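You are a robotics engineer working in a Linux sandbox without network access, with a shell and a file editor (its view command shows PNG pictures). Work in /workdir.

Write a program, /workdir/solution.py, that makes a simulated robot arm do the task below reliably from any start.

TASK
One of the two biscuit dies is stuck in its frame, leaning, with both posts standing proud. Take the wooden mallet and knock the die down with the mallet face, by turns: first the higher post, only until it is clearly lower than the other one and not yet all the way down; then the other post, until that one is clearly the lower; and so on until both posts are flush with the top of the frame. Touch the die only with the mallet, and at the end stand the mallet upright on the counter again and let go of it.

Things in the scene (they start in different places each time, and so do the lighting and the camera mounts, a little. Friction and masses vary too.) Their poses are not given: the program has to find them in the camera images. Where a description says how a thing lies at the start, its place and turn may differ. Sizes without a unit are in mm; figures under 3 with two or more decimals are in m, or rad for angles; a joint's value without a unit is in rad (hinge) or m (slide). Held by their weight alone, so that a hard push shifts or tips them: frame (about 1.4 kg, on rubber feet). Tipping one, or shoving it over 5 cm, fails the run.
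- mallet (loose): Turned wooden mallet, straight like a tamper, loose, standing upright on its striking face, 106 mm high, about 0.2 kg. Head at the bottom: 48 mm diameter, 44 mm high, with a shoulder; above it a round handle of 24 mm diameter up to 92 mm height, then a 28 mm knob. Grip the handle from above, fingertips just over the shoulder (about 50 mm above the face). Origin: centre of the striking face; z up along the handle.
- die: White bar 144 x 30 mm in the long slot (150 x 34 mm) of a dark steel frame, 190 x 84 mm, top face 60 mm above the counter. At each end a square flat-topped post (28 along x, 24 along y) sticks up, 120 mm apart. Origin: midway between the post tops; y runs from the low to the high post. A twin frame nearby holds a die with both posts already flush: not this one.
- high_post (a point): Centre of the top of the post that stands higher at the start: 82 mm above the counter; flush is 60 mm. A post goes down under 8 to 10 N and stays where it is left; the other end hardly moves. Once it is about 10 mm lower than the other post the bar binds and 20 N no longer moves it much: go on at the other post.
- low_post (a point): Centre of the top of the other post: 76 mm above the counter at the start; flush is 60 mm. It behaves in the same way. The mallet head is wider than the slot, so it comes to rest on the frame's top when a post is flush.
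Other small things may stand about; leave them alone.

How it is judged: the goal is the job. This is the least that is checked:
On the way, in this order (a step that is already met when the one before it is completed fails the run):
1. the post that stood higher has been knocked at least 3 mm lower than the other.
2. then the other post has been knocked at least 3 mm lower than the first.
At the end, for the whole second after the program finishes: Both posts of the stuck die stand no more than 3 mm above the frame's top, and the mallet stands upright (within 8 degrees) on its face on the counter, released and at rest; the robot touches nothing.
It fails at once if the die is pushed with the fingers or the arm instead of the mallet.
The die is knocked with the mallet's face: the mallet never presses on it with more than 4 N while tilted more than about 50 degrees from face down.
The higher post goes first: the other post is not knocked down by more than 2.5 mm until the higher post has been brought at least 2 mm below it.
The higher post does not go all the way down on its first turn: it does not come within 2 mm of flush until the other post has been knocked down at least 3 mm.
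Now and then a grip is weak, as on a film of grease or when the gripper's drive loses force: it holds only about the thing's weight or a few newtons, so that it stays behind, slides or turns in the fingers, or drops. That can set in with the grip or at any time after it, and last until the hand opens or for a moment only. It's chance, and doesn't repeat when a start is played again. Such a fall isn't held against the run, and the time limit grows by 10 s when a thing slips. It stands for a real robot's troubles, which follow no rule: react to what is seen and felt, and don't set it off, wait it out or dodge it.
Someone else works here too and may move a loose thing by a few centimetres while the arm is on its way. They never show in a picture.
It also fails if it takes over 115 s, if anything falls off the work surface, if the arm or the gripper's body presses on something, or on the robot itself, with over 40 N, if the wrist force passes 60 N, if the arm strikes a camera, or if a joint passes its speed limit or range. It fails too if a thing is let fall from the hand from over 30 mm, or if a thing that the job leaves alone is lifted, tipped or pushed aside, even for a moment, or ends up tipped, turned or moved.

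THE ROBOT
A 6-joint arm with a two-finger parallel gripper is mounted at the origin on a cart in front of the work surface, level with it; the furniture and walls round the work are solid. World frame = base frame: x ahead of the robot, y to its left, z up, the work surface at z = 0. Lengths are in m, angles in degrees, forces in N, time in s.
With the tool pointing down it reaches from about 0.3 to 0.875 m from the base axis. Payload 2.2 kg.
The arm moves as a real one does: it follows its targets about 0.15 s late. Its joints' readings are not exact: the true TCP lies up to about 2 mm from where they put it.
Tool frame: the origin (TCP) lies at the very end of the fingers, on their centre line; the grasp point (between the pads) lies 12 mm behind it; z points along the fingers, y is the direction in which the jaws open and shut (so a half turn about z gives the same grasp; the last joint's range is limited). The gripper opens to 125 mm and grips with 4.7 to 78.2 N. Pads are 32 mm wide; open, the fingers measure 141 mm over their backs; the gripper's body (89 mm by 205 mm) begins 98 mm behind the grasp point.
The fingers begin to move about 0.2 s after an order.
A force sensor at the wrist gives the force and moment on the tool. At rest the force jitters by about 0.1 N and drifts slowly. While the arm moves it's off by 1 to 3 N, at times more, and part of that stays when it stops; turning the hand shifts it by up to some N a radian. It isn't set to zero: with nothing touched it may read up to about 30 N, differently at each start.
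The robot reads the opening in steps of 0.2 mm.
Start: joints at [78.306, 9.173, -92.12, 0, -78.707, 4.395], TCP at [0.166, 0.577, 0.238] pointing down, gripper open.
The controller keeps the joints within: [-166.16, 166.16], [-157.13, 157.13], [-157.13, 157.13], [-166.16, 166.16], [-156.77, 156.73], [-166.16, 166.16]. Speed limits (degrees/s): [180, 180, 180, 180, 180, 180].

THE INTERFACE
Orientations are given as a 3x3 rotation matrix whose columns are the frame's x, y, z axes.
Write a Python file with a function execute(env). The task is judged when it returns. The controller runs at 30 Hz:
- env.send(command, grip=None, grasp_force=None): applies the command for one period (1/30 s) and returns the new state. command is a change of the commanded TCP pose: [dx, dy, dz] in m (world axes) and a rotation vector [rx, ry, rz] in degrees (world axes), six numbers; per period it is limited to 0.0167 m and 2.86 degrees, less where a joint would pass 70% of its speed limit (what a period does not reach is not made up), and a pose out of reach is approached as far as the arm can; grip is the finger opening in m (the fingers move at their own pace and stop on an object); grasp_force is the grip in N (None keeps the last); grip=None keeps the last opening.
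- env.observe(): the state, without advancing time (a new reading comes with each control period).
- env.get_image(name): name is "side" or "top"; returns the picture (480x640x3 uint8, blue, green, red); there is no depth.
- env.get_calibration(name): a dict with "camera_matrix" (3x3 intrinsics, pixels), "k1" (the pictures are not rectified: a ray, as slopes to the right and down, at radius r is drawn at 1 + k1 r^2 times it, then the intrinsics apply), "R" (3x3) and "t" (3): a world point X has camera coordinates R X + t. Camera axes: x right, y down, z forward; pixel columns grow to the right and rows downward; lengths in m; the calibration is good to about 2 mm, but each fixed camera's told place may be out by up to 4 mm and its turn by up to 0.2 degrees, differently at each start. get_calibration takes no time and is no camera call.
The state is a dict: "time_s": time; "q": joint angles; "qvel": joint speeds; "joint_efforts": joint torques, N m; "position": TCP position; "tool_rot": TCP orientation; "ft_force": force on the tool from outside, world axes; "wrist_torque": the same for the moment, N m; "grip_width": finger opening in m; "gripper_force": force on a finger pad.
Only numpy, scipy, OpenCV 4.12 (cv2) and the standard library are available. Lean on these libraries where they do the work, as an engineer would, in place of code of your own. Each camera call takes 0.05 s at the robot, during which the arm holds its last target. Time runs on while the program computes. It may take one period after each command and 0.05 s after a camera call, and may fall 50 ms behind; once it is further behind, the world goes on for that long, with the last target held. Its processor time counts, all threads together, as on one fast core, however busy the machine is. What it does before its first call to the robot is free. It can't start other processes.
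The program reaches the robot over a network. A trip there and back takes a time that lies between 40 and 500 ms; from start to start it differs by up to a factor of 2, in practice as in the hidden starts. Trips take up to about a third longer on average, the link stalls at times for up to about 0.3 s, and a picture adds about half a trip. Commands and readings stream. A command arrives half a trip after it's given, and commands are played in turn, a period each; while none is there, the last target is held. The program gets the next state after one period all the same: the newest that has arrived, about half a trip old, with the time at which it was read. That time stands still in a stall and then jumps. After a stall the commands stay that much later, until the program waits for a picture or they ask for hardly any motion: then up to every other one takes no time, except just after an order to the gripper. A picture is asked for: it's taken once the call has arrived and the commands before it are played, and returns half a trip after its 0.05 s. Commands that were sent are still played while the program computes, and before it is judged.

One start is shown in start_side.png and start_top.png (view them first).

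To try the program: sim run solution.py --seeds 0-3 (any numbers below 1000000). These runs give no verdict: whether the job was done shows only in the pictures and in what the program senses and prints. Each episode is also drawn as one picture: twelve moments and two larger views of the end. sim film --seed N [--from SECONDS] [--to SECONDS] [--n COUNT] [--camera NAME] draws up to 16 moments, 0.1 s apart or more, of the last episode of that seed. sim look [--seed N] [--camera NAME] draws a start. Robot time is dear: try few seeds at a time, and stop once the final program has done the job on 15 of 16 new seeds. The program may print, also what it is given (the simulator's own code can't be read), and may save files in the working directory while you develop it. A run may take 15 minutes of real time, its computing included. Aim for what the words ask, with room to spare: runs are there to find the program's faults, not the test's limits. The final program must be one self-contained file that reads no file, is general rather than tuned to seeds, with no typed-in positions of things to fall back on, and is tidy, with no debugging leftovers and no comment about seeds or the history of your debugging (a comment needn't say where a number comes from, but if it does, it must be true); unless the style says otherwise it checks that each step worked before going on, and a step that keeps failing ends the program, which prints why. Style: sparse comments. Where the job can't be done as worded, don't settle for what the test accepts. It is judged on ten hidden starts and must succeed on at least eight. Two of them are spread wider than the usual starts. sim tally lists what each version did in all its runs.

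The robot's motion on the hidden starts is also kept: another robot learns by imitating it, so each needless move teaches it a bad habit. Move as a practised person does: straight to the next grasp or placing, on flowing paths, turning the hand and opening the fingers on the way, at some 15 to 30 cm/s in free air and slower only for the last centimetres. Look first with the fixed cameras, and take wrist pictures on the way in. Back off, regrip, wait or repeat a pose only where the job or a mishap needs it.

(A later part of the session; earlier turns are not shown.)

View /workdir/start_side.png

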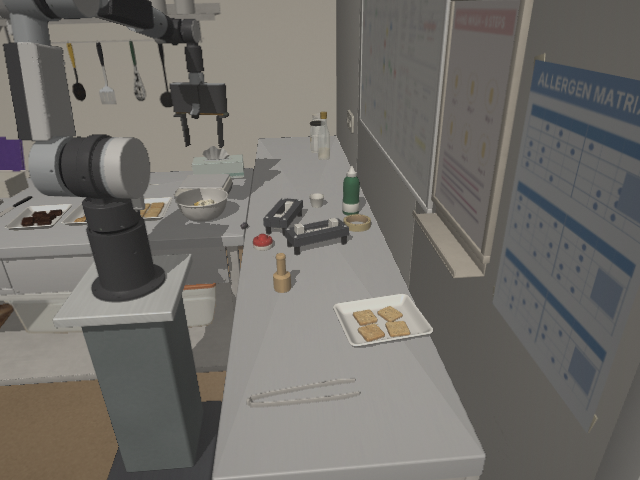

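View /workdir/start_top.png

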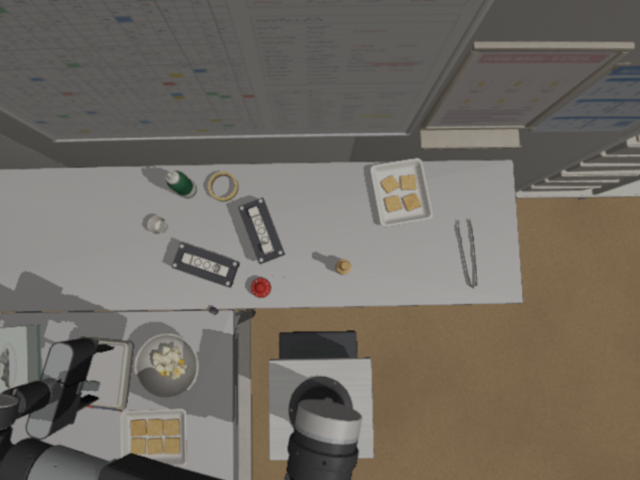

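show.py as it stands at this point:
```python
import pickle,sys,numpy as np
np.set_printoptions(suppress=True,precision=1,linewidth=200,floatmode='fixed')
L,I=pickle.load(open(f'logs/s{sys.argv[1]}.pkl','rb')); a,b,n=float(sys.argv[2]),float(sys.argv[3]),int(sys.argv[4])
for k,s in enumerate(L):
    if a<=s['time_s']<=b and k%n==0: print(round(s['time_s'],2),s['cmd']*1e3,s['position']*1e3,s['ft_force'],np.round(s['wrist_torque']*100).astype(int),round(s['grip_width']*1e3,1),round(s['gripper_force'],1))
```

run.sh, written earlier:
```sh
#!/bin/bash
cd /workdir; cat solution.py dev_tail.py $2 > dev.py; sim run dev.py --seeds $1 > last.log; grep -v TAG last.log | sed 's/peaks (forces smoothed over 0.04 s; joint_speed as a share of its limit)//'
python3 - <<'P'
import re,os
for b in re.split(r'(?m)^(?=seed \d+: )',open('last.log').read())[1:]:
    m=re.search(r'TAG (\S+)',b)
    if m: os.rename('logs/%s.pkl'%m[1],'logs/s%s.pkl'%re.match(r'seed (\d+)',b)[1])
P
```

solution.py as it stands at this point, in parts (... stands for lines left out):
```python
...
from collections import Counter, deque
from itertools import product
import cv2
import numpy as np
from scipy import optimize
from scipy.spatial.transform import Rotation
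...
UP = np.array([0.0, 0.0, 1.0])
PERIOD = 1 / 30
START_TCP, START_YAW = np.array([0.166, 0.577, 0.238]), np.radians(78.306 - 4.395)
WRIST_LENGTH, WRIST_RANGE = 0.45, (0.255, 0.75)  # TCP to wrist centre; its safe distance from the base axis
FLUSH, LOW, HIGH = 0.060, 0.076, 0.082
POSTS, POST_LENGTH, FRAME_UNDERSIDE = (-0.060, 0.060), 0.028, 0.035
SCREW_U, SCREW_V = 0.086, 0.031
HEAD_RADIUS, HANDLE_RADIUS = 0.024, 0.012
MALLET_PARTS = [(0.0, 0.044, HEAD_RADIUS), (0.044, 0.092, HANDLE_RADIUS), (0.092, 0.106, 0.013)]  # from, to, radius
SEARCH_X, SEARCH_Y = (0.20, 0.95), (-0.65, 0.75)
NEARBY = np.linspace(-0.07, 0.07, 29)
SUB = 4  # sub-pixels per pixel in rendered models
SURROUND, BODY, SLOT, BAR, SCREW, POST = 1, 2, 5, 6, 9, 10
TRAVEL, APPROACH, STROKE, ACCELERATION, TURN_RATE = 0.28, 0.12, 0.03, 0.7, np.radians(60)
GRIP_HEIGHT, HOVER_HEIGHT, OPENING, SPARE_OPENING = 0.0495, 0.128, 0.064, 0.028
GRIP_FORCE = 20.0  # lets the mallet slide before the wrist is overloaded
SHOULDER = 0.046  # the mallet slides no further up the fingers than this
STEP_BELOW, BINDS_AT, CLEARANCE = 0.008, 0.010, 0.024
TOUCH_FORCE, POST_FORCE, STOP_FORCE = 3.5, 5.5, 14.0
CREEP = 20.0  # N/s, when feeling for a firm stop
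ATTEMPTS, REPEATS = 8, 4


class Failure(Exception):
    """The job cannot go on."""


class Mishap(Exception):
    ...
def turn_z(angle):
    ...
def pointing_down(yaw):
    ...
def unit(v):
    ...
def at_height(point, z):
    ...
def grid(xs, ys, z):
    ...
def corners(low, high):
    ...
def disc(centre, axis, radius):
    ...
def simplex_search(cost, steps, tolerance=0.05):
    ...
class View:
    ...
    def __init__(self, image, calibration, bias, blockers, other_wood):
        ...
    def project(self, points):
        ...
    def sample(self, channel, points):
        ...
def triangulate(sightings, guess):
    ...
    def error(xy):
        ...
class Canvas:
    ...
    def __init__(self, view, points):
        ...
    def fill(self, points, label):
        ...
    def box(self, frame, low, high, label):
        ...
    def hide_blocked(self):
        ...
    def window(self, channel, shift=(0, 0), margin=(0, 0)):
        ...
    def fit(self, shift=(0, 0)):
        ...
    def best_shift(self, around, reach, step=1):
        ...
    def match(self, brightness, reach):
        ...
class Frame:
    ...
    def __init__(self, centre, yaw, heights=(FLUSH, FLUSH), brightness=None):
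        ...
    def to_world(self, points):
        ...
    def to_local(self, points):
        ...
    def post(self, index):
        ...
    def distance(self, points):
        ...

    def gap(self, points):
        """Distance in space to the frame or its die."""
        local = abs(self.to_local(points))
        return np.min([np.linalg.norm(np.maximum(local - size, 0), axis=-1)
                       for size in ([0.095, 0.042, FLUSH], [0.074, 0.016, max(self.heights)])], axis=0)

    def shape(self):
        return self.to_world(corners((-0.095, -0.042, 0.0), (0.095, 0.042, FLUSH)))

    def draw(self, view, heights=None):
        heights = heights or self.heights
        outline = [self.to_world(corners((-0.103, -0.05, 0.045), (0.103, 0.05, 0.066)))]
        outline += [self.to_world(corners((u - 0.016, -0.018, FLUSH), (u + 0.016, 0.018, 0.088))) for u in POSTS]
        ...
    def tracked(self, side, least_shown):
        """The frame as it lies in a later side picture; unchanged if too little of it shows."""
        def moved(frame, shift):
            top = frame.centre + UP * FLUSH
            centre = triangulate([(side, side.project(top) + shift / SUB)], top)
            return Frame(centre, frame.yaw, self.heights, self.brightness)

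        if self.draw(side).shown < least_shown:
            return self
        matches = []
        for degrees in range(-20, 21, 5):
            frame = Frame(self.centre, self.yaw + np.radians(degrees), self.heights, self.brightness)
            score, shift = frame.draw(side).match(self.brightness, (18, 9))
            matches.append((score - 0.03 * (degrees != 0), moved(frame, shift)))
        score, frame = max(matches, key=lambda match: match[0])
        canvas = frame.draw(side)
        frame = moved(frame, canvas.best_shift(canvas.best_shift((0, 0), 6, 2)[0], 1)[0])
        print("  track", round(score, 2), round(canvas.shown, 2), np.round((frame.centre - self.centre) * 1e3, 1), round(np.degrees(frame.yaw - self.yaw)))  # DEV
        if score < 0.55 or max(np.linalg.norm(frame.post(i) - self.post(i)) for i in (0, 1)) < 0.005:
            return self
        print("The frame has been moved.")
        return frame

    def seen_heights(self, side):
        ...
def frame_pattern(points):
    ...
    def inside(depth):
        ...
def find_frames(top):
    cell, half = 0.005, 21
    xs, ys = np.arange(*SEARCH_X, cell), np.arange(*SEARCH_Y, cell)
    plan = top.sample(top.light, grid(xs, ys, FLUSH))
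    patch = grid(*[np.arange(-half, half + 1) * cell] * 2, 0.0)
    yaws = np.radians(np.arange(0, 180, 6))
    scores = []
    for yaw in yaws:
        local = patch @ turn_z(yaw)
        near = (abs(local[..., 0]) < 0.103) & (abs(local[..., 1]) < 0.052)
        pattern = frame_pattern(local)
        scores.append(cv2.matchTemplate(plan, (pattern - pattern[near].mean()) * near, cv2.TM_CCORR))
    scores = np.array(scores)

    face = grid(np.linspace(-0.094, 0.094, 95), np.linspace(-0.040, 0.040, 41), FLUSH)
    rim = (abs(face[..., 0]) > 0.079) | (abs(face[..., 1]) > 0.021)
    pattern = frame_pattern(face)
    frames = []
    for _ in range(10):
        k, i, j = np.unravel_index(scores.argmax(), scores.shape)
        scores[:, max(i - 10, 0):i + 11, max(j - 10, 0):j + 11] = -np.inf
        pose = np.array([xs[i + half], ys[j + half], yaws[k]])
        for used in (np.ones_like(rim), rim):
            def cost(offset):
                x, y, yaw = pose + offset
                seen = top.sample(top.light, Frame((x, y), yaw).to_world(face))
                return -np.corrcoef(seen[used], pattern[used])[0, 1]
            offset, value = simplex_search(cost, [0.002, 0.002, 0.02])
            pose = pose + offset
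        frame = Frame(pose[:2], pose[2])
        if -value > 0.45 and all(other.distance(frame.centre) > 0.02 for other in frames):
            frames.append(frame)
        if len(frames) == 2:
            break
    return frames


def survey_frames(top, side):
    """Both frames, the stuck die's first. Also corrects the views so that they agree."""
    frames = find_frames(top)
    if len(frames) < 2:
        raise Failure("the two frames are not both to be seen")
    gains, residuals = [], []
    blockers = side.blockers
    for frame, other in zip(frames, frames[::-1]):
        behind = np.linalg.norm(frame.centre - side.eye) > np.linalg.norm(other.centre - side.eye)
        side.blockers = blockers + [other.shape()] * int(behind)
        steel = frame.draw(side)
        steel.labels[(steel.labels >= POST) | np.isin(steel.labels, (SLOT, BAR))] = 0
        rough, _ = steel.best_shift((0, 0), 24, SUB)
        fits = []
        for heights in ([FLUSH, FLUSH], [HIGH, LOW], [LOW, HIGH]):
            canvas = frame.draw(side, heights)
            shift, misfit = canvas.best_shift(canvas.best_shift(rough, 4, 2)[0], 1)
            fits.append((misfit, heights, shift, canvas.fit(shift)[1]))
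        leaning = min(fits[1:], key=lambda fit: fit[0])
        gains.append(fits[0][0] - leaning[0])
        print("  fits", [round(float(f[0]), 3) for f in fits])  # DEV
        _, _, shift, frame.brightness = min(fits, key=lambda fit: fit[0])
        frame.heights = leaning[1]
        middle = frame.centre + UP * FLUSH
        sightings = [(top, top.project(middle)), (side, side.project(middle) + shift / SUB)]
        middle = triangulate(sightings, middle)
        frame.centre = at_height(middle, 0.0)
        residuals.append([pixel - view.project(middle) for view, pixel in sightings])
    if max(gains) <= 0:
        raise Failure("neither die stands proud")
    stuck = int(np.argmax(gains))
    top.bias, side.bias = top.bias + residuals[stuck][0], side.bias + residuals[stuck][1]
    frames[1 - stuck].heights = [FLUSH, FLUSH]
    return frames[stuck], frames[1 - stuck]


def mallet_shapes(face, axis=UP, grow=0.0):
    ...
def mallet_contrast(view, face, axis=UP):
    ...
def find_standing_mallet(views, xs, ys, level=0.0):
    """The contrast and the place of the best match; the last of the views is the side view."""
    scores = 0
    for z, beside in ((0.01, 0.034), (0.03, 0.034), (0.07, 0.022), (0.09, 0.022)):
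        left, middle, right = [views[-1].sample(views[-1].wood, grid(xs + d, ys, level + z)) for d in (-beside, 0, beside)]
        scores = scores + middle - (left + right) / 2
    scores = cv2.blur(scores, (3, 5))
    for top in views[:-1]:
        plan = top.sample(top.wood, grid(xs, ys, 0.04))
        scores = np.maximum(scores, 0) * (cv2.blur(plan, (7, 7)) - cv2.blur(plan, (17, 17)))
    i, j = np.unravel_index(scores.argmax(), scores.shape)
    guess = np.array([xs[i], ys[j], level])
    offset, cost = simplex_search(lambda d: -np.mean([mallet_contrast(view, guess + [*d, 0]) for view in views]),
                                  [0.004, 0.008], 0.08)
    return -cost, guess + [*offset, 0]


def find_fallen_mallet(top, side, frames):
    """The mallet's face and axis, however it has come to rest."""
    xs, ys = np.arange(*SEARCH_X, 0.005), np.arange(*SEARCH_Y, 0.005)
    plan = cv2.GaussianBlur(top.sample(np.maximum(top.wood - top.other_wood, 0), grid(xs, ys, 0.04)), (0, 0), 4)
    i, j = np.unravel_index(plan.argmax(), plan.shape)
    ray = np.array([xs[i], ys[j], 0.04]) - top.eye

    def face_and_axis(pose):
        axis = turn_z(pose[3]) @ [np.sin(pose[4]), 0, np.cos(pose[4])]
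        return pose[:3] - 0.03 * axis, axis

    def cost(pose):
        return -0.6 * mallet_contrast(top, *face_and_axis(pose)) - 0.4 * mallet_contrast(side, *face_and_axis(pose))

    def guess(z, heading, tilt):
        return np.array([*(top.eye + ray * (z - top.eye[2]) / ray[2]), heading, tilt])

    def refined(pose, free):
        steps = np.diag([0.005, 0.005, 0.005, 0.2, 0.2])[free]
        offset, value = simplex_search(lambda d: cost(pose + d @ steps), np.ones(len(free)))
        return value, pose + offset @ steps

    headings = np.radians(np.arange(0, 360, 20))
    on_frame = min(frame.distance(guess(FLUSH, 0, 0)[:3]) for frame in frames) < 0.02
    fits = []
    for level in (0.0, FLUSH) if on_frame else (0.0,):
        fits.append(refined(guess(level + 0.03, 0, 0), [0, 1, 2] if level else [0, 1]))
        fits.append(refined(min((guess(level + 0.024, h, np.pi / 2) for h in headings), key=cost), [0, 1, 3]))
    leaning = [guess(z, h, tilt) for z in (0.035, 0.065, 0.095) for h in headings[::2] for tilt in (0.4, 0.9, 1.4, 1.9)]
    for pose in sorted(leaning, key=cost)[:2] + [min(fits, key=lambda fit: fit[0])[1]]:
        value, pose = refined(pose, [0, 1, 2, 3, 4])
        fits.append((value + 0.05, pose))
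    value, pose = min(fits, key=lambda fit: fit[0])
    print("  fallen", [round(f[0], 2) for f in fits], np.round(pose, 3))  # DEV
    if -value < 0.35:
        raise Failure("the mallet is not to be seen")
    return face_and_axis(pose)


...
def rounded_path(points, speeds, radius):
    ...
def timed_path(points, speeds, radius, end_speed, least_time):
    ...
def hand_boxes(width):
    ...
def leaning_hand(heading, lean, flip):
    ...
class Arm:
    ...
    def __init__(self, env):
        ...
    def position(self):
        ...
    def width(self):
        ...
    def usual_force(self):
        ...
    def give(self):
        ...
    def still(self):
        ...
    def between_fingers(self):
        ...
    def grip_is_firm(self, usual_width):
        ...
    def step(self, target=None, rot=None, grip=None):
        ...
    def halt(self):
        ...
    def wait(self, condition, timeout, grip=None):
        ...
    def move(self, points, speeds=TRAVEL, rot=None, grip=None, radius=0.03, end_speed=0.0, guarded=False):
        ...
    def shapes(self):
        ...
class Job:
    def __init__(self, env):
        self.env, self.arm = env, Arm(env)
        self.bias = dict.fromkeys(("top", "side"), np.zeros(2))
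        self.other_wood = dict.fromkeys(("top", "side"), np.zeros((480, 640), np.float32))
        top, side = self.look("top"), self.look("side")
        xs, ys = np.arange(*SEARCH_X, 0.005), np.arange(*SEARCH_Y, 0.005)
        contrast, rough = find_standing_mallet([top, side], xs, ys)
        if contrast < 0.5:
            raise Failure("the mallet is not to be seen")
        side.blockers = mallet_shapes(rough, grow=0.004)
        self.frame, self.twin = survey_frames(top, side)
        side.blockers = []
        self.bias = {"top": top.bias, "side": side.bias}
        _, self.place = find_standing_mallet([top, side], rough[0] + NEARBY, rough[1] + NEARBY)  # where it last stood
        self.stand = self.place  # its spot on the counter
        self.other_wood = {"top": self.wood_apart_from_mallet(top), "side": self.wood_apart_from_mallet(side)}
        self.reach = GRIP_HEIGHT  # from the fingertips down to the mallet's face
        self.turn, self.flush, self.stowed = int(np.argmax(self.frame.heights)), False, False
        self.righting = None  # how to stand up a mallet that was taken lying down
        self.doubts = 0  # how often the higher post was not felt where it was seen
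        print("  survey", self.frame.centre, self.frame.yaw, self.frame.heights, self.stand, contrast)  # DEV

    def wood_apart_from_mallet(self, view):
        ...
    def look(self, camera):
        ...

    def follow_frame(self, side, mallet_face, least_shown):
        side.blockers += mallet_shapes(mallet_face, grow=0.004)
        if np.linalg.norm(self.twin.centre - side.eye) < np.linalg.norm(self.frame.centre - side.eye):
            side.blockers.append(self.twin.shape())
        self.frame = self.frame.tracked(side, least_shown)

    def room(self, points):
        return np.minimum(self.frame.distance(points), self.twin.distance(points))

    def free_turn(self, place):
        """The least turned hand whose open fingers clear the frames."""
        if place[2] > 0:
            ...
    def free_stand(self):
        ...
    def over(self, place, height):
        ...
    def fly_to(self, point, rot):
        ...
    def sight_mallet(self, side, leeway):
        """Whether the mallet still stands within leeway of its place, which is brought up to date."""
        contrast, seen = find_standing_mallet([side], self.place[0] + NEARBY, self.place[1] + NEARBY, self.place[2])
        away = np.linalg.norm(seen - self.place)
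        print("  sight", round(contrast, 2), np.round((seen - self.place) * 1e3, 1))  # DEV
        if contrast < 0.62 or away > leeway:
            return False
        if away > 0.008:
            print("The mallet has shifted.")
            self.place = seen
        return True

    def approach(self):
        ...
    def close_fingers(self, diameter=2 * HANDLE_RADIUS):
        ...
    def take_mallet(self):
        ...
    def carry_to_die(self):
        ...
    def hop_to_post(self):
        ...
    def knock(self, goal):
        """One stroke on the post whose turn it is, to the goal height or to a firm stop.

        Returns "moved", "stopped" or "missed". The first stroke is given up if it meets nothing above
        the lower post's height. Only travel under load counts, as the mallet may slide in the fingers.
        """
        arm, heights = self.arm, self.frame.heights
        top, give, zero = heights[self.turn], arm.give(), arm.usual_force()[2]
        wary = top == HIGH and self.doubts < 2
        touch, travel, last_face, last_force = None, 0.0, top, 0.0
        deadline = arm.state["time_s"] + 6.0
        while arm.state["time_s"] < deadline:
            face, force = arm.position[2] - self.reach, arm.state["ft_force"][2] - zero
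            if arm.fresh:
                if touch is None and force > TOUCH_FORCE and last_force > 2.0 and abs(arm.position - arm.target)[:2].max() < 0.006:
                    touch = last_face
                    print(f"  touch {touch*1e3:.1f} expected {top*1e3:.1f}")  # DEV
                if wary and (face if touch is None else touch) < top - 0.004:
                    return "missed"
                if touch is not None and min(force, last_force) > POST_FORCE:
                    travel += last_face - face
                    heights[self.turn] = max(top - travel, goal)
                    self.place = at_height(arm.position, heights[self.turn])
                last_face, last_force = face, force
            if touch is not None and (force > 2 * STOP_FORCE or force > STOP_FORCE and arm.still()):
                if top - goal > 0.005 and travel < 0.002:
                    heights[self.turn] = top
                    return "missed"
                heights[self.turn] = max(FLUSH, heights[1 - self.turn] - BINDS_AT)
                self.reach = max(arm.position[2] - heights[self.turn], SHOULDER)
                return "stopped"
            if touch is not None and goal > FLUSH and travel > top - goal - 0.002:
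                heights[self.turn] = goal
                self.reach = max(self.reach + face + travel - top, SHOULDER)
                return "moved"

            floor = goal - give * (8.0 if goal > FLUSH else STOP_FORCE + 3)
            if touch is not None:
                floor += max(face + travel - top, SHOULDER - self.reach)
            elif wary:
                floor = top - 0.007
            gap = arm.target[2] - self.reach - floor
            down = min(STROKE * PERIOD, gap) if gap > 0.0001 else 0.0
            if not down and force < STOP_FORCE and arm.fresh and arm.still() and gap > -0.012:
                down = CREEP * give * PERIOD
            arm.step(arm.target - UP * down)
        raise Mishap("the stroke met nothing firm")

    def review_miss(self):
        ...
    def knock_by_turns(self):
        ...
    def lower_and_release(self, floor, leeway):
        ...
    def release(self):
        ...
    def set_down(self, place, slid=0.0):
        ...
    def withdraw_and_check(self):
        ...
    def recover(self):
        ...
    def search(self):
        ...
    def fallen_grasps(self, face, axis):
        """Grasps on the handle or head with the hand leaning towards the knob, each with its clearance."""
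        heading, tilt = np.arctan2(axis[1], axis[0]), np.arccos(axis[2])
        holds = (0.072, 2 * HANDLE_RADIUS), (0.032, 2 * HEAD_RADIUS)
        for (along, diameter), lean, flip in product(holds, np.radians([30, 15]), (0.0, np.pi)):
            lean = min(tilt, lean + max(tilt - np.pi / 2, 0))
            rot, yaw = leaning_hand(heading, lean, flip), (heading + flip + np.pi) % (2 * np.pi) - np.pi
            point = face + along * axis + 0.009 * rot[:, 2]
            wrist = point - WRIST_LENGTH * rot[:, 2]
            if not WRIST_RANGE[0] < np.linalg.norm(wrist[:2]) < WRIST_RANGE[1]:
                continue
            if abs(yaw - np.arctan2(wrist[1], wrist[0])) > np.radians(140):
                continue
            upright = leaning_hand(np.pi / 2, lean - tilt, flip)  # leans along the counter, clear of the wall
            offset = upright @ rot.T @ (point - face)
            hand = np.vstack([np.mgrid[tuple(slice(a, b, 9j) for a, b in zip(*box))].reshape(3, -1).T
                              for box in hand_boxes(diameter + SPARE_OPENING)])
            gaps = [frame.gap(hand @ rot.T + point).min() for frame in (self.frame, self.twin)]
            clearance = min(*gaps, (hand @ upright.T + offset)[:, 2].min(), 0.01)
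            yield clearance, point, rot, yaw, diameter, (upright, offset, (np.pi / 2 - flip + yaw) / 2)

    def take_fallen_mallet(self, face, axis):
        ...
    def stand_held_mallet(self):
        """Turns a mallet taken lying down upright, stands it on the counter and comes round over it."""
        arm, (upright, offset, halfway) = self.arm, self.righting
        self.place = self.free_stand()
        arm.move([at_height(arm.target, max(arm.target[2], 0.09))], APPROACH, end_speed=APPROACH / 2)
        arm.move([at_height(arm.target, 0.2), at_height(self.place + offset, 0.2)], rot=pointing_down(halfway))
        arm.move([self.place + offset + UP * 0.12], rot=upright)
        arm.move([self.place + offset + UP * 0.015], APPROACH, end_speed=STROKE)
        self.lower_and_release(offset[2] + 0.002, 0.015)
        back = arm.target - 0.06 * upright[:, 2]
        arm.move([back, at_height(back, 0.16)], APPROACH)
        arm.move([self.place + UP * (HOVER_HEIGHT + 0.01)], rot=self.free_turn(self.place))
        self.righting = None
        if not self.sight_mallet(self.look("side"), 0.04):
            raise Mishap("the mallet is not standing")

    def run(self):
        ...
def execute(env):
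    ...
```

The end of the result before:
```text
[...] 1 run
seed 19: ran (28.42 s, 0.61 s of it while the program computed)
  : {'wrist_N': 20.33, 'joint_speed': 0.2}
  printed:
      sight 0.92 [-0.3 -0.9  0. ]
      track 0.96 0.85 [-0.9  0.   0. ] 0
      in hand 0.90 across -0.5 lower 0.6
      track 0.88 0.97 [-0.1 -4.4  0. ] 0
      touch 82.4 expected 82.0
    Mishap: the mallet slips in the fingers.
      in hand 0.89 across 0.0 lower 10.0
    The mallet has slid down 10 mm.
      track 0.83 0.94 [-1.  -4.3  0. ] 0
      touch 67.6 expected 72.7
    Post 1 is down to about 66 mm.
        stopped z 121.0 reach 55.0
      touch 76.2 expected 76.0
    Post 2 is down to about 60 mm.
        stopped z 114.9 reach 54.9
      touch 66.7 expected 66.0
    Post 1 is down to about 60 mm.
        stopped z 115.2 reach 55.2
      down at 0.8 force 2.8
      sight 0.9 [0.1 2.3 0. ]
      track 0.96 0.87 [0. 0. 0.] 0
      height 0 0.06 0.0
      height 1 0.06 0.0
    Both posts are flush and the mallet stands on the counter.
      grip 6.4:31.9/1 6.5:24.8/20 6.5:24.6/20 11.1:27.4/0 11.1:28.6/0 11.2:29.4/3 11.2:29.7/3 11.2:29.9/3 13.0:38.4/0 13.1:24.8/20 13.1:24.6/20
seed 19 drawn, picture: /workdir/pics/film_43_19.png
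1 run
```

```bash
cd /workdir; python3 show.py 16 38.6 41.3 3; python3 - <<'E'
import pickle,numpy as np
L,I=pickle.load(open('logs/s16.pkl','rb')); F=np.array([s['ft_force'][2] for s in L]); k=F.argmax(); print(L[k]['time_s'],F[k],np.median(F))
E
cat > t9.py <<'E'
import solution as S, pickle, numpy as np
from solution import *
L,I=pickle.load(open('logs/s18.pkl','rb'))
class E:
    k=-1
    def observe(s): return I[max(s.k,0)][4]
    def get_image(s,n): s.k+=1; return I[s.k][1]
    def get_calibration(s,n): return I[s.k][2]
j=Job(E()); a=j.arm; a.move=lambda *x,**k:None; a.rot=pointing_down(0.); j.approach(); j.reach=.0505; T=[]
ff=j.follow_frame
def f2(side,*x):
    ff(side,*x); c=j.frame.draw(side); Lb=c.labels[::4,::4]; V=np.exp(c.window(side.light)).clip(0,255).astype(np.uint8)
    V=cv2.cvtColor(cv2.resize(V,None,fx=8,fy=8,interpolation=0),8); Lb=cv2.resize(np.ascontiguousarray(Lb),None,fx=8,fy=8,interpolation=0)
    V[(Lb!=np.roll(Lb,1,0))|(Lb!=np.roll(Lb,1,1))]=(0,0,255); t=np.zeros((400,600,3),np.uint8); t[:V.shape[0],:V.shape[1]]=V; T.append(t)
j.follow_frame=f2
for _ in range(3): j.carry_to_die()
cv2.imwrite('pics/Z.png',np.hstack(T))
E
python3 t9.py
```

View /workdir/pics/Z.png

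```text
38.93 [569.8 307.2 154.3] [570.0 305.4 156.8] [0.6 1.1 2.1] [-7  6 -1] 24.8 20.0
39.02 [569.8 307.2 148.8] [570.1 305.6 157.0] [0.7 1.2 2.4] [-9  5 -2] 24.8 20.0
39.12 [569.8 307.2 143.2] [570.2 305.9 157.0] [0.6 1.1 2.6] [-7  6 -1] 24.8 20.0
39.19 [569.8 307.2 138.3] [570.1 306.0 156.7] [0.5 1.1 2.7] [-8  5 -1] 24.8 20.0
39.33 [569.8 307.2 135.3] [571.4 307.2 152.8] [1.3 2.0 3.3] [-3 -2 -2] 24.8 20.0
39.41 [569.8 307.2 132.3] [570.7 306.9 148.1] [1.6 1.3 2.7] [-7  5 -2] 24.8 20.0
39.53 [569.8 307.2 129.3] [569.8 306.6 141.4] [0.6 0.9 2.3] [-7  4  0] 24.8 20.0
39.63 [569.8 307.2 126.3] [569.9 306.6 137.7] [0.4 1.2 2.3] [-9  5 -2] 24.8 20.0
39.73 [569.8 307.2 125.3] [570.1 306.7 134.8] [0.7 1.1 2.0] [-7  5  0] 24.8 20.0
39.83 [569.8 307.2 125.3] [570.4 306.8 133.0] [-0.8  0.2  9.0] [-20  45   0] 24.6 20.0
39.9 [569.8 307.2 122.3] [570.8 307.0 131.8] [-0.8  0.3  9.5] [-27  50   1] 24.8 20.0
39.9 [569.8 307.2 119.3] [570.8 307.0 131.8] [-0.8  0.3  9.5] [-27  50   1] 24.8 20.0
40.13 [569.8 307.2 116.7] [570.7 306.9 126.7] [0.4 0.9 9.5] [-6 17  0] 24.6 20.0
40.23 [569.8 307.2 116.5] [570.7 306.9 126.5] [ 0.2  0.9 10.0] [-10  22   0] 24.6 20.0
40.31 [569.8 307.2 116.1] [570.8 307.0 125.6] [ 0.4  1.4 10.6] [-13  25   0] 24.6 20.0
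40.42 [569.8 307.2 116.1] [570.9 307.0 122.8] [ 0.6  0.3 10.6] [-12  22   0] 24.6 20.0
40.52 [569.8 307.2 116.9] [570.8 306.9 119.7] [ 1.1  0.5 10.0] [-9 19 -1] 24.6 20.0
40.64 [569.8 307.2 123.6] [571.2 307.0 118.7] [ 0.7  0.6 13.2] [-19  18  -1] 24.6 20.0
40.72 [569.7 307.1 135.4] [571.3 307.0 118.6] [ 0.7  0.5 13.7] [-25  23   0] 24.8 20.0
40.81 [566.2 306.1 145.7] [571.4 307.1 118.6] [ 0.8  0.2 13.6] [-27  23  -1] 24.8 20.0
40.92 [557.6 303.6 150.5] [570.9 306.9 118.9] [3.2 1.8 5.8] [  4 -37  -3] 24.6 20.0
41.04 [542.2 299.2 151.0] [565.8 304.5 124.2] [-1.3  0.5  0.3] [-17  24  -1] 24.8 20.0
41.12 [520.2 292.8 151.0] [567.4 305.4 134.8] [1.7 0.5 2.3] [-6 -8 -1] 24.8 20.0
41.22 [494.9 285.4 151.0] [565.5 306.1 147.1] [2.3 1.7 2.7] [-1 -7 -2] 24.8 20.0
45.7 33.9124203661994 3.6668139970289446
  fits [0.238, 0.168, 0.204]
  fits [0.218, 0.29, 0.294]
  survey [0.55673427 0.22856466 0.        ] 2.202067468728794 [0.082, 0.076] [ 0.47506042 -0.28754346  0.        ] 0.8632740080356598
  sight 0.92 [ 0.4 -1.2  0. ]
  in hand 0.89 across -1.3 lower 0.4
  track 0.82 0.99 [33.5 20.4  0. ] 0
The frame has been moved.
  in hand 0.88 across -0.4 lower 6.4
  track 0.84 0.98 [-2.6 -9.6  0. ] 0
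The frame has been moved.
  in hand 0.90 across 0.4 lower 5.2
  track 0.81 0.98 [ 2.5 -0.2  0. ] 0
```

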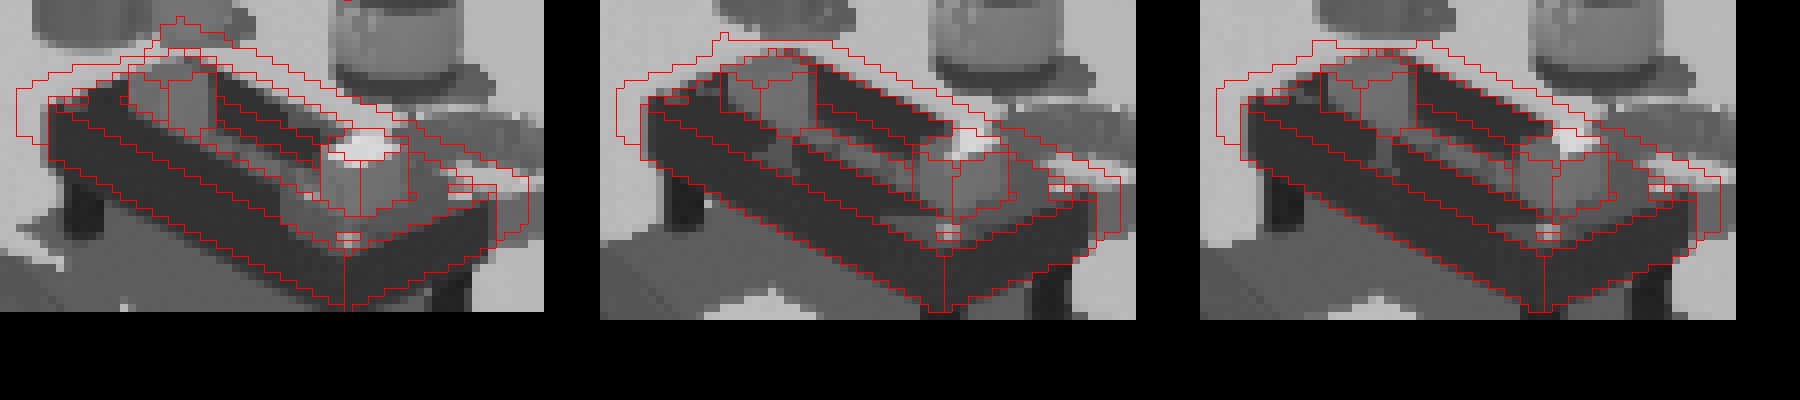

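```bash
cd /workdir; python3 show.py 16 44.5 45.8 2; python3 - <<'E'
s=open('solution.py').read()
def rep(a,b):
    global s
    assert s.count(a)==1,(s.count(a),a); s=s.replace(a,b)
def between(a,b,new):
    global s
    i=s.index(a); j=s.index(b,i); s=s[:i]+new+s[j:]
between("            if arm.fresh:\n                if touch is None","                    heights[self.turn] = max(top - travel",'''            if arm.fresh:
                surface = np.clip(top - travel, face, max(face, last_face))  # readings can be far apart
                felt = force > POST_FORCE or force > TOUCH_FORCE and last_force > 2.0
                if touch is None and felt and abs(arm.position - arm.target)[:2].max() < 0.006:
                    touch = surface
                    print(f"Post {self.turn + 1} felt at {touch * 1000:.1f} mm.")
                if wary and (face if touch is None else touch) < top - 0.004:
                    return "missed"
                if touch is not None and force > POST_FORCE:
                    travel += (last_face if last_force > POST_FORCE else surface) - face
''')
rep("        touch, travel, last_face, last_force = None, 0.0, top, 0.0","        touch, travel, last_face, last_force = None, 0.0, arm.position[2] - self.reach, 0.0")
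rep("upright = leaning_hand(np.pi / 2, lean - tilt, flip)  # leans along the counter, clear of the wall","upright = leaning_hand(ALONG_COUNTER, lean - tilt, flip)")
rep("(upright, offset, (np.pi / 2 - flip + yaw) / 2)","(upright, offset, yaw, ALONG_COUNTER - flip)")
rep("ATTEMPTS, REPEATS","ALONG_COUNTER = np.radians(80)  # a hand that leans this way stays clear of the wall\nATTEMPTS, REPEATS")
between("        arm, (upright, offset, halfway)","        self.righting = None\n        if not self.sight",'''        arm, (upright, offset, first_yaw, yaw) = self.arm, self.righting
        self.place = self.free_stand()
        arm.move([at_height(arm.target, max(arm.target[2], 0.09))], APPROACH, end_speed=APPROACH / 2)
        arm.move([at_height(arm.target, 0.19)], rot=pointing_down((2 * first_yaw + yaw) / 3))
        arm.move([at_height(self.place + offset, 0.2)], rot=pointing_down(yaw))
        arm.move([self.place + offset + UP * 0.1], rot=upright, end_speed=APPROACH / 2)
        arm.move([self.place + offset + UP * 0.015], APPROACH, end_speed=STROKE)
        self.lower_and_release(offset[2] + 0.002, 0.015)
        back = arm.target - 0.06 * upright[:, 2]
        arm.move([back, at_height(back, 0.16)], APPROACH)
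        arm.move([at_height(self.place, 0.16)], rot=pointing_down(yaw))
        arm.move([self.place + UP * HOVER_HEIGHT], rot=self.free_turn(self.place))
''')
rep("max(gains) <= 0:","max(gains) < -0.01:")
between("    i, j = np.unravel_index(scores.argmax(), scores.shape)\n    guess","\n\ndef find_fallen",'''    matches = []
    while len(matches) < 4 and not any(contrast > 0.75 for contrast, _ in matches):
        i, j = np.unravel_index(scores.argmax(), scores.shape)
        scores[max(i - 8, 0):i + 9, max(j - 8, 0):j + 9] = -np.inf
        guess = np.array([xs[i], ys[j], level])
        offset, cost = simplex_search(lambda d: -np.mean([mallet_contrast(view, guess + [*d, 0]) for view in views]),
                                      [0.004, 0.008], 0.08)
        matches.append((-cost, guess + [*offset, 0]))
    return max(matches, key=lambda match: match[0])
''')
rep("    def shape(self):\n        return self.to_world(corners((-0.095, -0.042, 0.0), (0.095, 0.042, FLUSH)))",
'''    def blocking(self, view, place):
        """Its shape in a list if it stands between the camera and the place, else an empty list."""
        between = self.distance(np.linspace(place, view.eye, 200)).min() < 0.1 and self.distance(place) > 0.01
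        nearer = np.linalg.norm(self.centre - view.eye) < np.linalg.norm(place - view.eye)
        return [self.to_world(corners((-0.095, -0.042, 0.0), (0.095, 0.042, FLUSH)))] if between and nearer else []''')
rep('''        behind = np.linalg.norm(frame.centre - side.eye) > np.linalg.norm(other.centre - side.eye)
        side.blockers = blockers + [other.shape()] * int(behind)
''','''        side.blockers = blockers + other.blocking(side, frame.centre)
''')
between("        side.blockers += mallet_shapes(mallet_face","        self.frame = self.frame.tracked(side, least",'''        side.blockers = self.arm.shapes() + mallet_shapes(mallet_face, grow=0.004) + self.twin.blocking(side, self.frame.centre)
''')
rep("        side.blockers = []\n","        side.blockers = self.frames_before(side, rough)\n")
rep("    def room(self, points):","""    def frames_before(self, view, place):
        return self.frame.blocking(view, place) + self.twin.blocking(view, place)

    def room(self, points):""")
rep("        contrast, seen = find_standing_mallet([side]","        side.blockers += self.frames_before(side, self.place)\n        contrast, seen = find_standing_mallet([side]")
open('solution.py','w').write(s)
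E
./run.sh 20-27 | grep -v -e survey -e drawn
```

```text
44.56 [569.8 307.2 111.5] [569.4 306.7 123.5] [1.0 1.2 2.3] [-6  1 -1] 24.8 20.0
44.62 [569.8 307.2 109.5] [570.7 307.5 122.8] [0.5 1.7 3.2] [-4  2 -1] 24.8 20.0
44.62 [569.8 307.2 107.5] [570.7 307.5 122.8] [0.5 1.7 3.2] [-4  2 -1] 24.8 20.0
44.62 [569.8 307.2 105.6] [570.7 307.5 122.8] [0.5 1.7 3.2] [-4  2 -1] 24.8 20.0
44.62 [569.8 307.2 105.6] [570.7 307.5 122.8] [0.5 1.7 3.2] [-4  2 -1] 24.8 20.0
44.9 [569.8 307.2 105.6] [570.7 307.2 115.9] [-0.9  1.4  9.1] [-9 37  0] 24.6 20.0
44.97 [569.8 307.2 104.6] [570.6 307.1 114.5] [-0.1  1.2  8.7] [-3 29  0] 24.6 20.0
45.02 [569.8 307.2 103.0] [570.5 307.1 114.2] [-0.4  1.4  9.0] [-3 33  0] 24.6 20.0
45.08 [569.8 307.2 103.0] [570.6 307.1 113.9] [-0.5  1.2  9.3] [-5 39  0] 24.6 20.0
45.13 [569.8 307.2 103.0] [570.5 307.1 113.0] [-0.8  1.7  9.8] [-7 45  0] 24.6 20.0
45.19 [569.8 307.2 103.0] [570.4 307.0 111.4] [-0.5  1.6  9.5] [-2 42  0] 24.6 20.0
45.28 [569.8 307.2 103.0] [570.8 307.1 110.9] [-3.6 -0.0 21.4] [-28  98   0] 24.6 20.0
45.37 [569.8 307.2 103.0] [571.2 307.1 110.8] [-3.8 -0.7 24.5] [-50 116   0] 24.6 20.0
45.43 [569.8 307.2 103.0] [571.6 307.2 110.8] [-5.0 -1.5 29.7] [-70 138  -2] 24.8 20.0
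45.49 [569.8 307.2 103.8] [571.9 307.2 110.8] [-5.4 -1.7 32.3] [-81 152  -1] 24.8 20.0
45.58 [569.8 307.2 107.5] [571.9 307.3 110.7] [-5.8 -2.0 33.6] [-92 161  -1] 24.8 20.0
45.63 [569.8 307.1 114.2] [572.0 307.3 110.7] [-5.7 -2.1 33.5] [-93 165  -3] 24.8 20.0
45.7 [569.4 305.9 123.9] [572.0 307.3 110.8] [-6.0 -1.9 33.9] [-94 166  -2] 24.8 20.0
45.77 [568.5 302.4 133.1] [572.0 307.3 110.7] [-6.0 -2.2 33.8] [-93 167  -4] 24.8 20.0
seed 20: ran (25.55 s, 0.49 s of it while the program computed)
  : {'wrist_N': 16.42, 'joint_speed': 0.22}; upsets: ['frame was moved 26 mm at 2.8 s']
  printed:
      fits [0.198, 0.226, 0.229]
      fits [0.199, 0.174, 0.167]
      sight 0.93 [-0.1  4.3  0. ]
      in hand 0.89 across -2.7 lower 5.6
      track 0.85 0.95 [-22.1  17.3   0. ] 0
    The frame has been moved.
    Post 2 felt at 83.7 mm.
    Post 2 is down to about 68 mm.
        moved z 118.8 reach 49.1
    Post 1 felt at 75.9 mm.
    Post 1 is down to about 60 mm.
        stopped z 107.3 reach 47.3
    Post 2 felt at 70.4 mm.
    Post 2 is down to about 60 mm.
        stopped z 107.3 reach 47.3
      down at 1.2 force 3.4
      sight 0.87 [ -3.3 -19.5   0. ]
    The mallet has shifted.
      height 0 0.06 0.0
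      height 1 0.06 0.0
    Both posts are flush and the mallet stands on the counter.
      grip 6.4:34.1/0 6.4:27.4/0 6.4:24.8/20 6.5:24.6/20 6.5:24.8/20 8.6:24.6/20 14.3:24.8/23 15.2:24.6/21 17.6:24.8/24 18.2:24.6/20
seed 21: ran (23.18 s, 0.8 s of it while the program computed)
  : {'wrist_N': 18.58, 'joint_speed': 0.22}
  printed:
      fits [0.141, 0.195, 0.213]
      fits [0.217, 0.154, 0.182]
      sight 0.92 [-0.4  1.4  0. ]
      track 0.89 0.99 [0. 0. 0.] 0
      in hand 0.92 across -6.5 lower 2.3
      track 0.76 0.75 [-0.  -6.8  0. ] 0
    The frame has been moved.
    Post 1 felt at 82.5 mm.
    Post 1 is down to about 68 mm.
        moved z 120.8 reach 51.1
    Post 2 felt at 76.2 mm.
    Post 2 is down to about 60 mm.
        stopped z 110.9 reach 50.9
    Post 1 felt at 68.1 mm.
    Post 1 is down to about 60 mm.
        stopped z 111.0 reach 51.0
      down at 0.5 force 2.8
      sight 0.92 [0.  1.5 0. ]
      track 0.9 0.99 [0.  6.8 0. ] 0
    The frame has been moved.
      height 0 0.06 0.0
      height 1 0.06 0.0
    Both posts are flush and the mallet stands on the counter.
      grip 6.8:29.6/0 6.8:24.8/20 6.8:24.6/20
seed 22: ran (24.37 s, 0.51 s of it while the program computed)
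  : {'wrist_N': 16.69, 'joint_speed': 0.22}
  printed:
      fits [0.125, 0.178, 0.185]
      fits [0.167, 0.128, 0.098]
      sight 0.8 [0.7 2.7 0. ]
      in hand 0.90 across 2.1 lower 3.5
      track 0.92 0.98 [0. 0. 0.] 0
    Post 2 felt at 84.6 mm.
    Post 2 is down to about 68 mm.
        moved z 122.3 reach 52.9
    Post 1 felt at 76.0 mm.
    Post 1 is down to about 60 mm.
        stopped z 112.6 reach 52.6
    Post 2 felt at 68.6 mm.
    Post 2 is down to about 60 mm.
        stopped z 112.6 reach 52.6
      down at 0.8 force 2.9
      sight 0.82 [3.  0.4 0. ]
      height 0 0.06 0.0
      height 1 0.06 0.0
    Both posts are flush and the mallet stands on the counter.
      grip 6.2:25.2/14 6.3:24.8/20 6.3:24.6/20 6.5:24.8/17 6.8:24.6/20
seed 23: ran (21.09 s, 0.53 s of it while the program computed)
  : {'wrist_N': 15.5, 'joint_speed': 0.21}; upsets: ['frame was moved 27 mm at 2.6 s']
  printed:
      fits [0.354, 0.284, 0.309]
      fits [0.201, 0.249, 0.248]
      sight 0.91 [0.1 1.8 0. ]
      in hand 0.92 across -2.1 lower 2.3
      track 0.76 0.88 [19.9 18.   0. ] 0
    The frame has been moved.
    Post 1 felt at 82.4 mm.
    Post 1 is down to about 68 mm.
        moved z 120.6 reach 50.9
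    Post 2 felt at 76.0 mm.
    Post 2 is down to about 60 mm.
        stopped z 110.7 reach 50.7
    Post 1 felt at 68.3 mm.
    Post 1 is down to about 60 mm.
        stopped z 110.8 reach 50.8
      down at 0.8 force 3.4
      sight 0.89 [-1.4 -0.2  0. ]
      height 0 0.06 0.0
      height 1 0.072 0.0006
    Both posts are flush and the mallet stands on the counter.
      grip 5.7:34.1/0 5.7:24.8/20 5.7:24.6/20 9.6:24.8/20 9.9:24.6/20 11.3:24.8/20 11.3:24.6/20 14.6:24.8/20 14.7:24.6/20
seed 24: ran (23.67 s, 0.56 s of it while the program computed)
  : {'wrist_N': 17.47, 'joint_speed': 0.22}; upsets: ['frame was moved 35 mm at 7.8 s']
  printed:
      fits [0.17, 0.221, 0.224]
      fits [0.236, 0.217, 0.176]
      sight 0.91 [ 0.1 -0.6  0. ]
      track 0.92 0.83 [-0.9 -2.   0. ] 0
      in hand 0.88 across -3.3 lower 3.4
      track 0.8 1.0 [-32.4 -16.1   0. ] 0
    The frame has been moved.
    Post 2 felt at 82.4 mm.
    Post 2 is down to about 68 mm.
        moved z 120.7 reach 50.8
    Post 1 felt at 76.0 mm.
    Post 1 is down to about 60 mm.
        stopped z 110.7 reach 50.7
    Post 2 felt at 68.0 mm.
    Post 2 is down to about 60 mm.
        stopped z 111.0 reach 51.0
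      down at 0.4 force 3.1
      sight 0.89 [-0.4 -0.7  0. ]
      track 0.92 0.57 [-0.9  0.1  0. ] 0
      height 0 0.06 0.0
      height 1 0.06 0.0
    Both posts are flush and the mallet stands on the counter.
      grip 5.8:38.4/0 5.8:29.6/0 5.9:24.8/20 5.9:24.6/20
seed 25: ran (23.27 s, 0.57 s of it while the program computed)
  : {'wrist_N': 19.17, 'joint_speed': 0.23}
  printed:
      fits [0.252, 0.201, 0.173]
      fits [0.137, 0.179, 0.179]
      sight 0.92 [-1.   2.3  0. ]
      track 0.91 1.0 [-1.  -1.5  0. ] 0
      in hand 0.88 across -7.3 lower 4.5
      track 0.91 0.96 [0. 0. 0.] 0
    Post 2 felt at 82.9 mm.
    Post 2 is down to about 68 mm.
        moved z 120.6 reach 51.5
    Post 1 felt at 76.0 mm.
    Post 1 is down to about 60 mm.
        stopped z 111.1 reach 51.1
    Post 2 felt at 68.0 mm.
    Post 2 is down to about 60 mm.
        stopped z 111.4 reach 51.4
      down at 0.2 force 2.8
      sight 0.92 [-1.3  2.3  0. ]
      track 0.9 1.0 [0. 0. 0.] 0
      height 0 0.06 0.0
      height 1 0.06 0.0
    Both posts are flush and the mallet stands on the counter.
      grip 6.2:34.1/0 6.2:31.9/0 6.3:27.4/0 6.3:24.8/20 6.4:24.6/20
seed 26: ran (22.34 s, 0.59 s of it while the program computed)
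  : {'wrist_N': 16.91, 'joint_speed': 0.2}
  printed:
      fits [0.147, 0.205, 0.207]
      fits [0.242, 0.194, 0.164]
      sight 0.9 [-0.1  1.4  0. ]
      track 0.89 0.69 [-0.8 -1.7  0. ] 0
      in hand 0.87 across 1.7 lower 1.3
      track 0.85 0.98 [-0.1 -1.7  0. ] 0
    Post 2 felt at 82.1 mm.
    Post 2 is down to about 68 mm.
        moved z 120.3 reach 50.6
    Post 1 felt at 76.3 mm.
    Post 1 is down to about 60 mm.
        stopped z 110.7 reach 50.7
    Post 2 felt at 68.0 mm.
    Post 2 is down to about 60 mm.
        stopped z 110.5 reach 50.5
      down at 1.1 force 2.9
      sight 0.88 [0.9 0.  0. ]
      track 0.9 0.72 [0. 0. 0.] 0
      height 0 0.06 0.0
      height 1 0.06 0.0
    Both posts are flush and the mallet stands on the counter.
      grip 6.2:36.2/0 6.3:24.8/20 6.3:24.6/20
seed 27: ran (22.75 s, 0.52 s of it while the program computed)
  : {'wrist_N': 16.55, 'joint_speed': 0.21}; upsets: ['frame was moved 32 mm at 2.1 s']
  printed:
      fits [0.236, 0.189, 0.153]
      fits [0.128, 0.164, 0.164]
      sight 0.91 [-0.8  0.7  0. ]
      track 0.94 1.0 [-26.9  17.4   0. ] 0
    The frame has been moved.
      in hand 0.90 across 3.8 lower 4.6
      track 0.88 0.98 [0. 0. 0.] 0
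    Post 2 felt at 84.1 mm.
    Post 2 is down to about 68 mm.
        moved z 122.2 reach 52.7
    Post 1 felt at 76.2 mm.
    Post 1 is down to about 60 mm.
        stopped z 112.3 reach 52.3
    Post 2 felt at 68.0 mm.
    Post 2 is down to about 60 mm.
        stopped z 112.4 reach 52.4
      down at 1.3 force 2.6
      sight 0.9 [ 1.4 -0.9  0. ]
      track 0.95 1.0 [0. 0. 0.] 0
      height 0 0.06 0.0
      height 1 0.06 0.0
    Both posts are flush and the mallet stands on the counter.
      grip 5.9:27.4/0 6.0:24.6/20 6.2:24.8/16 6.5:24.6/20
8 run
```

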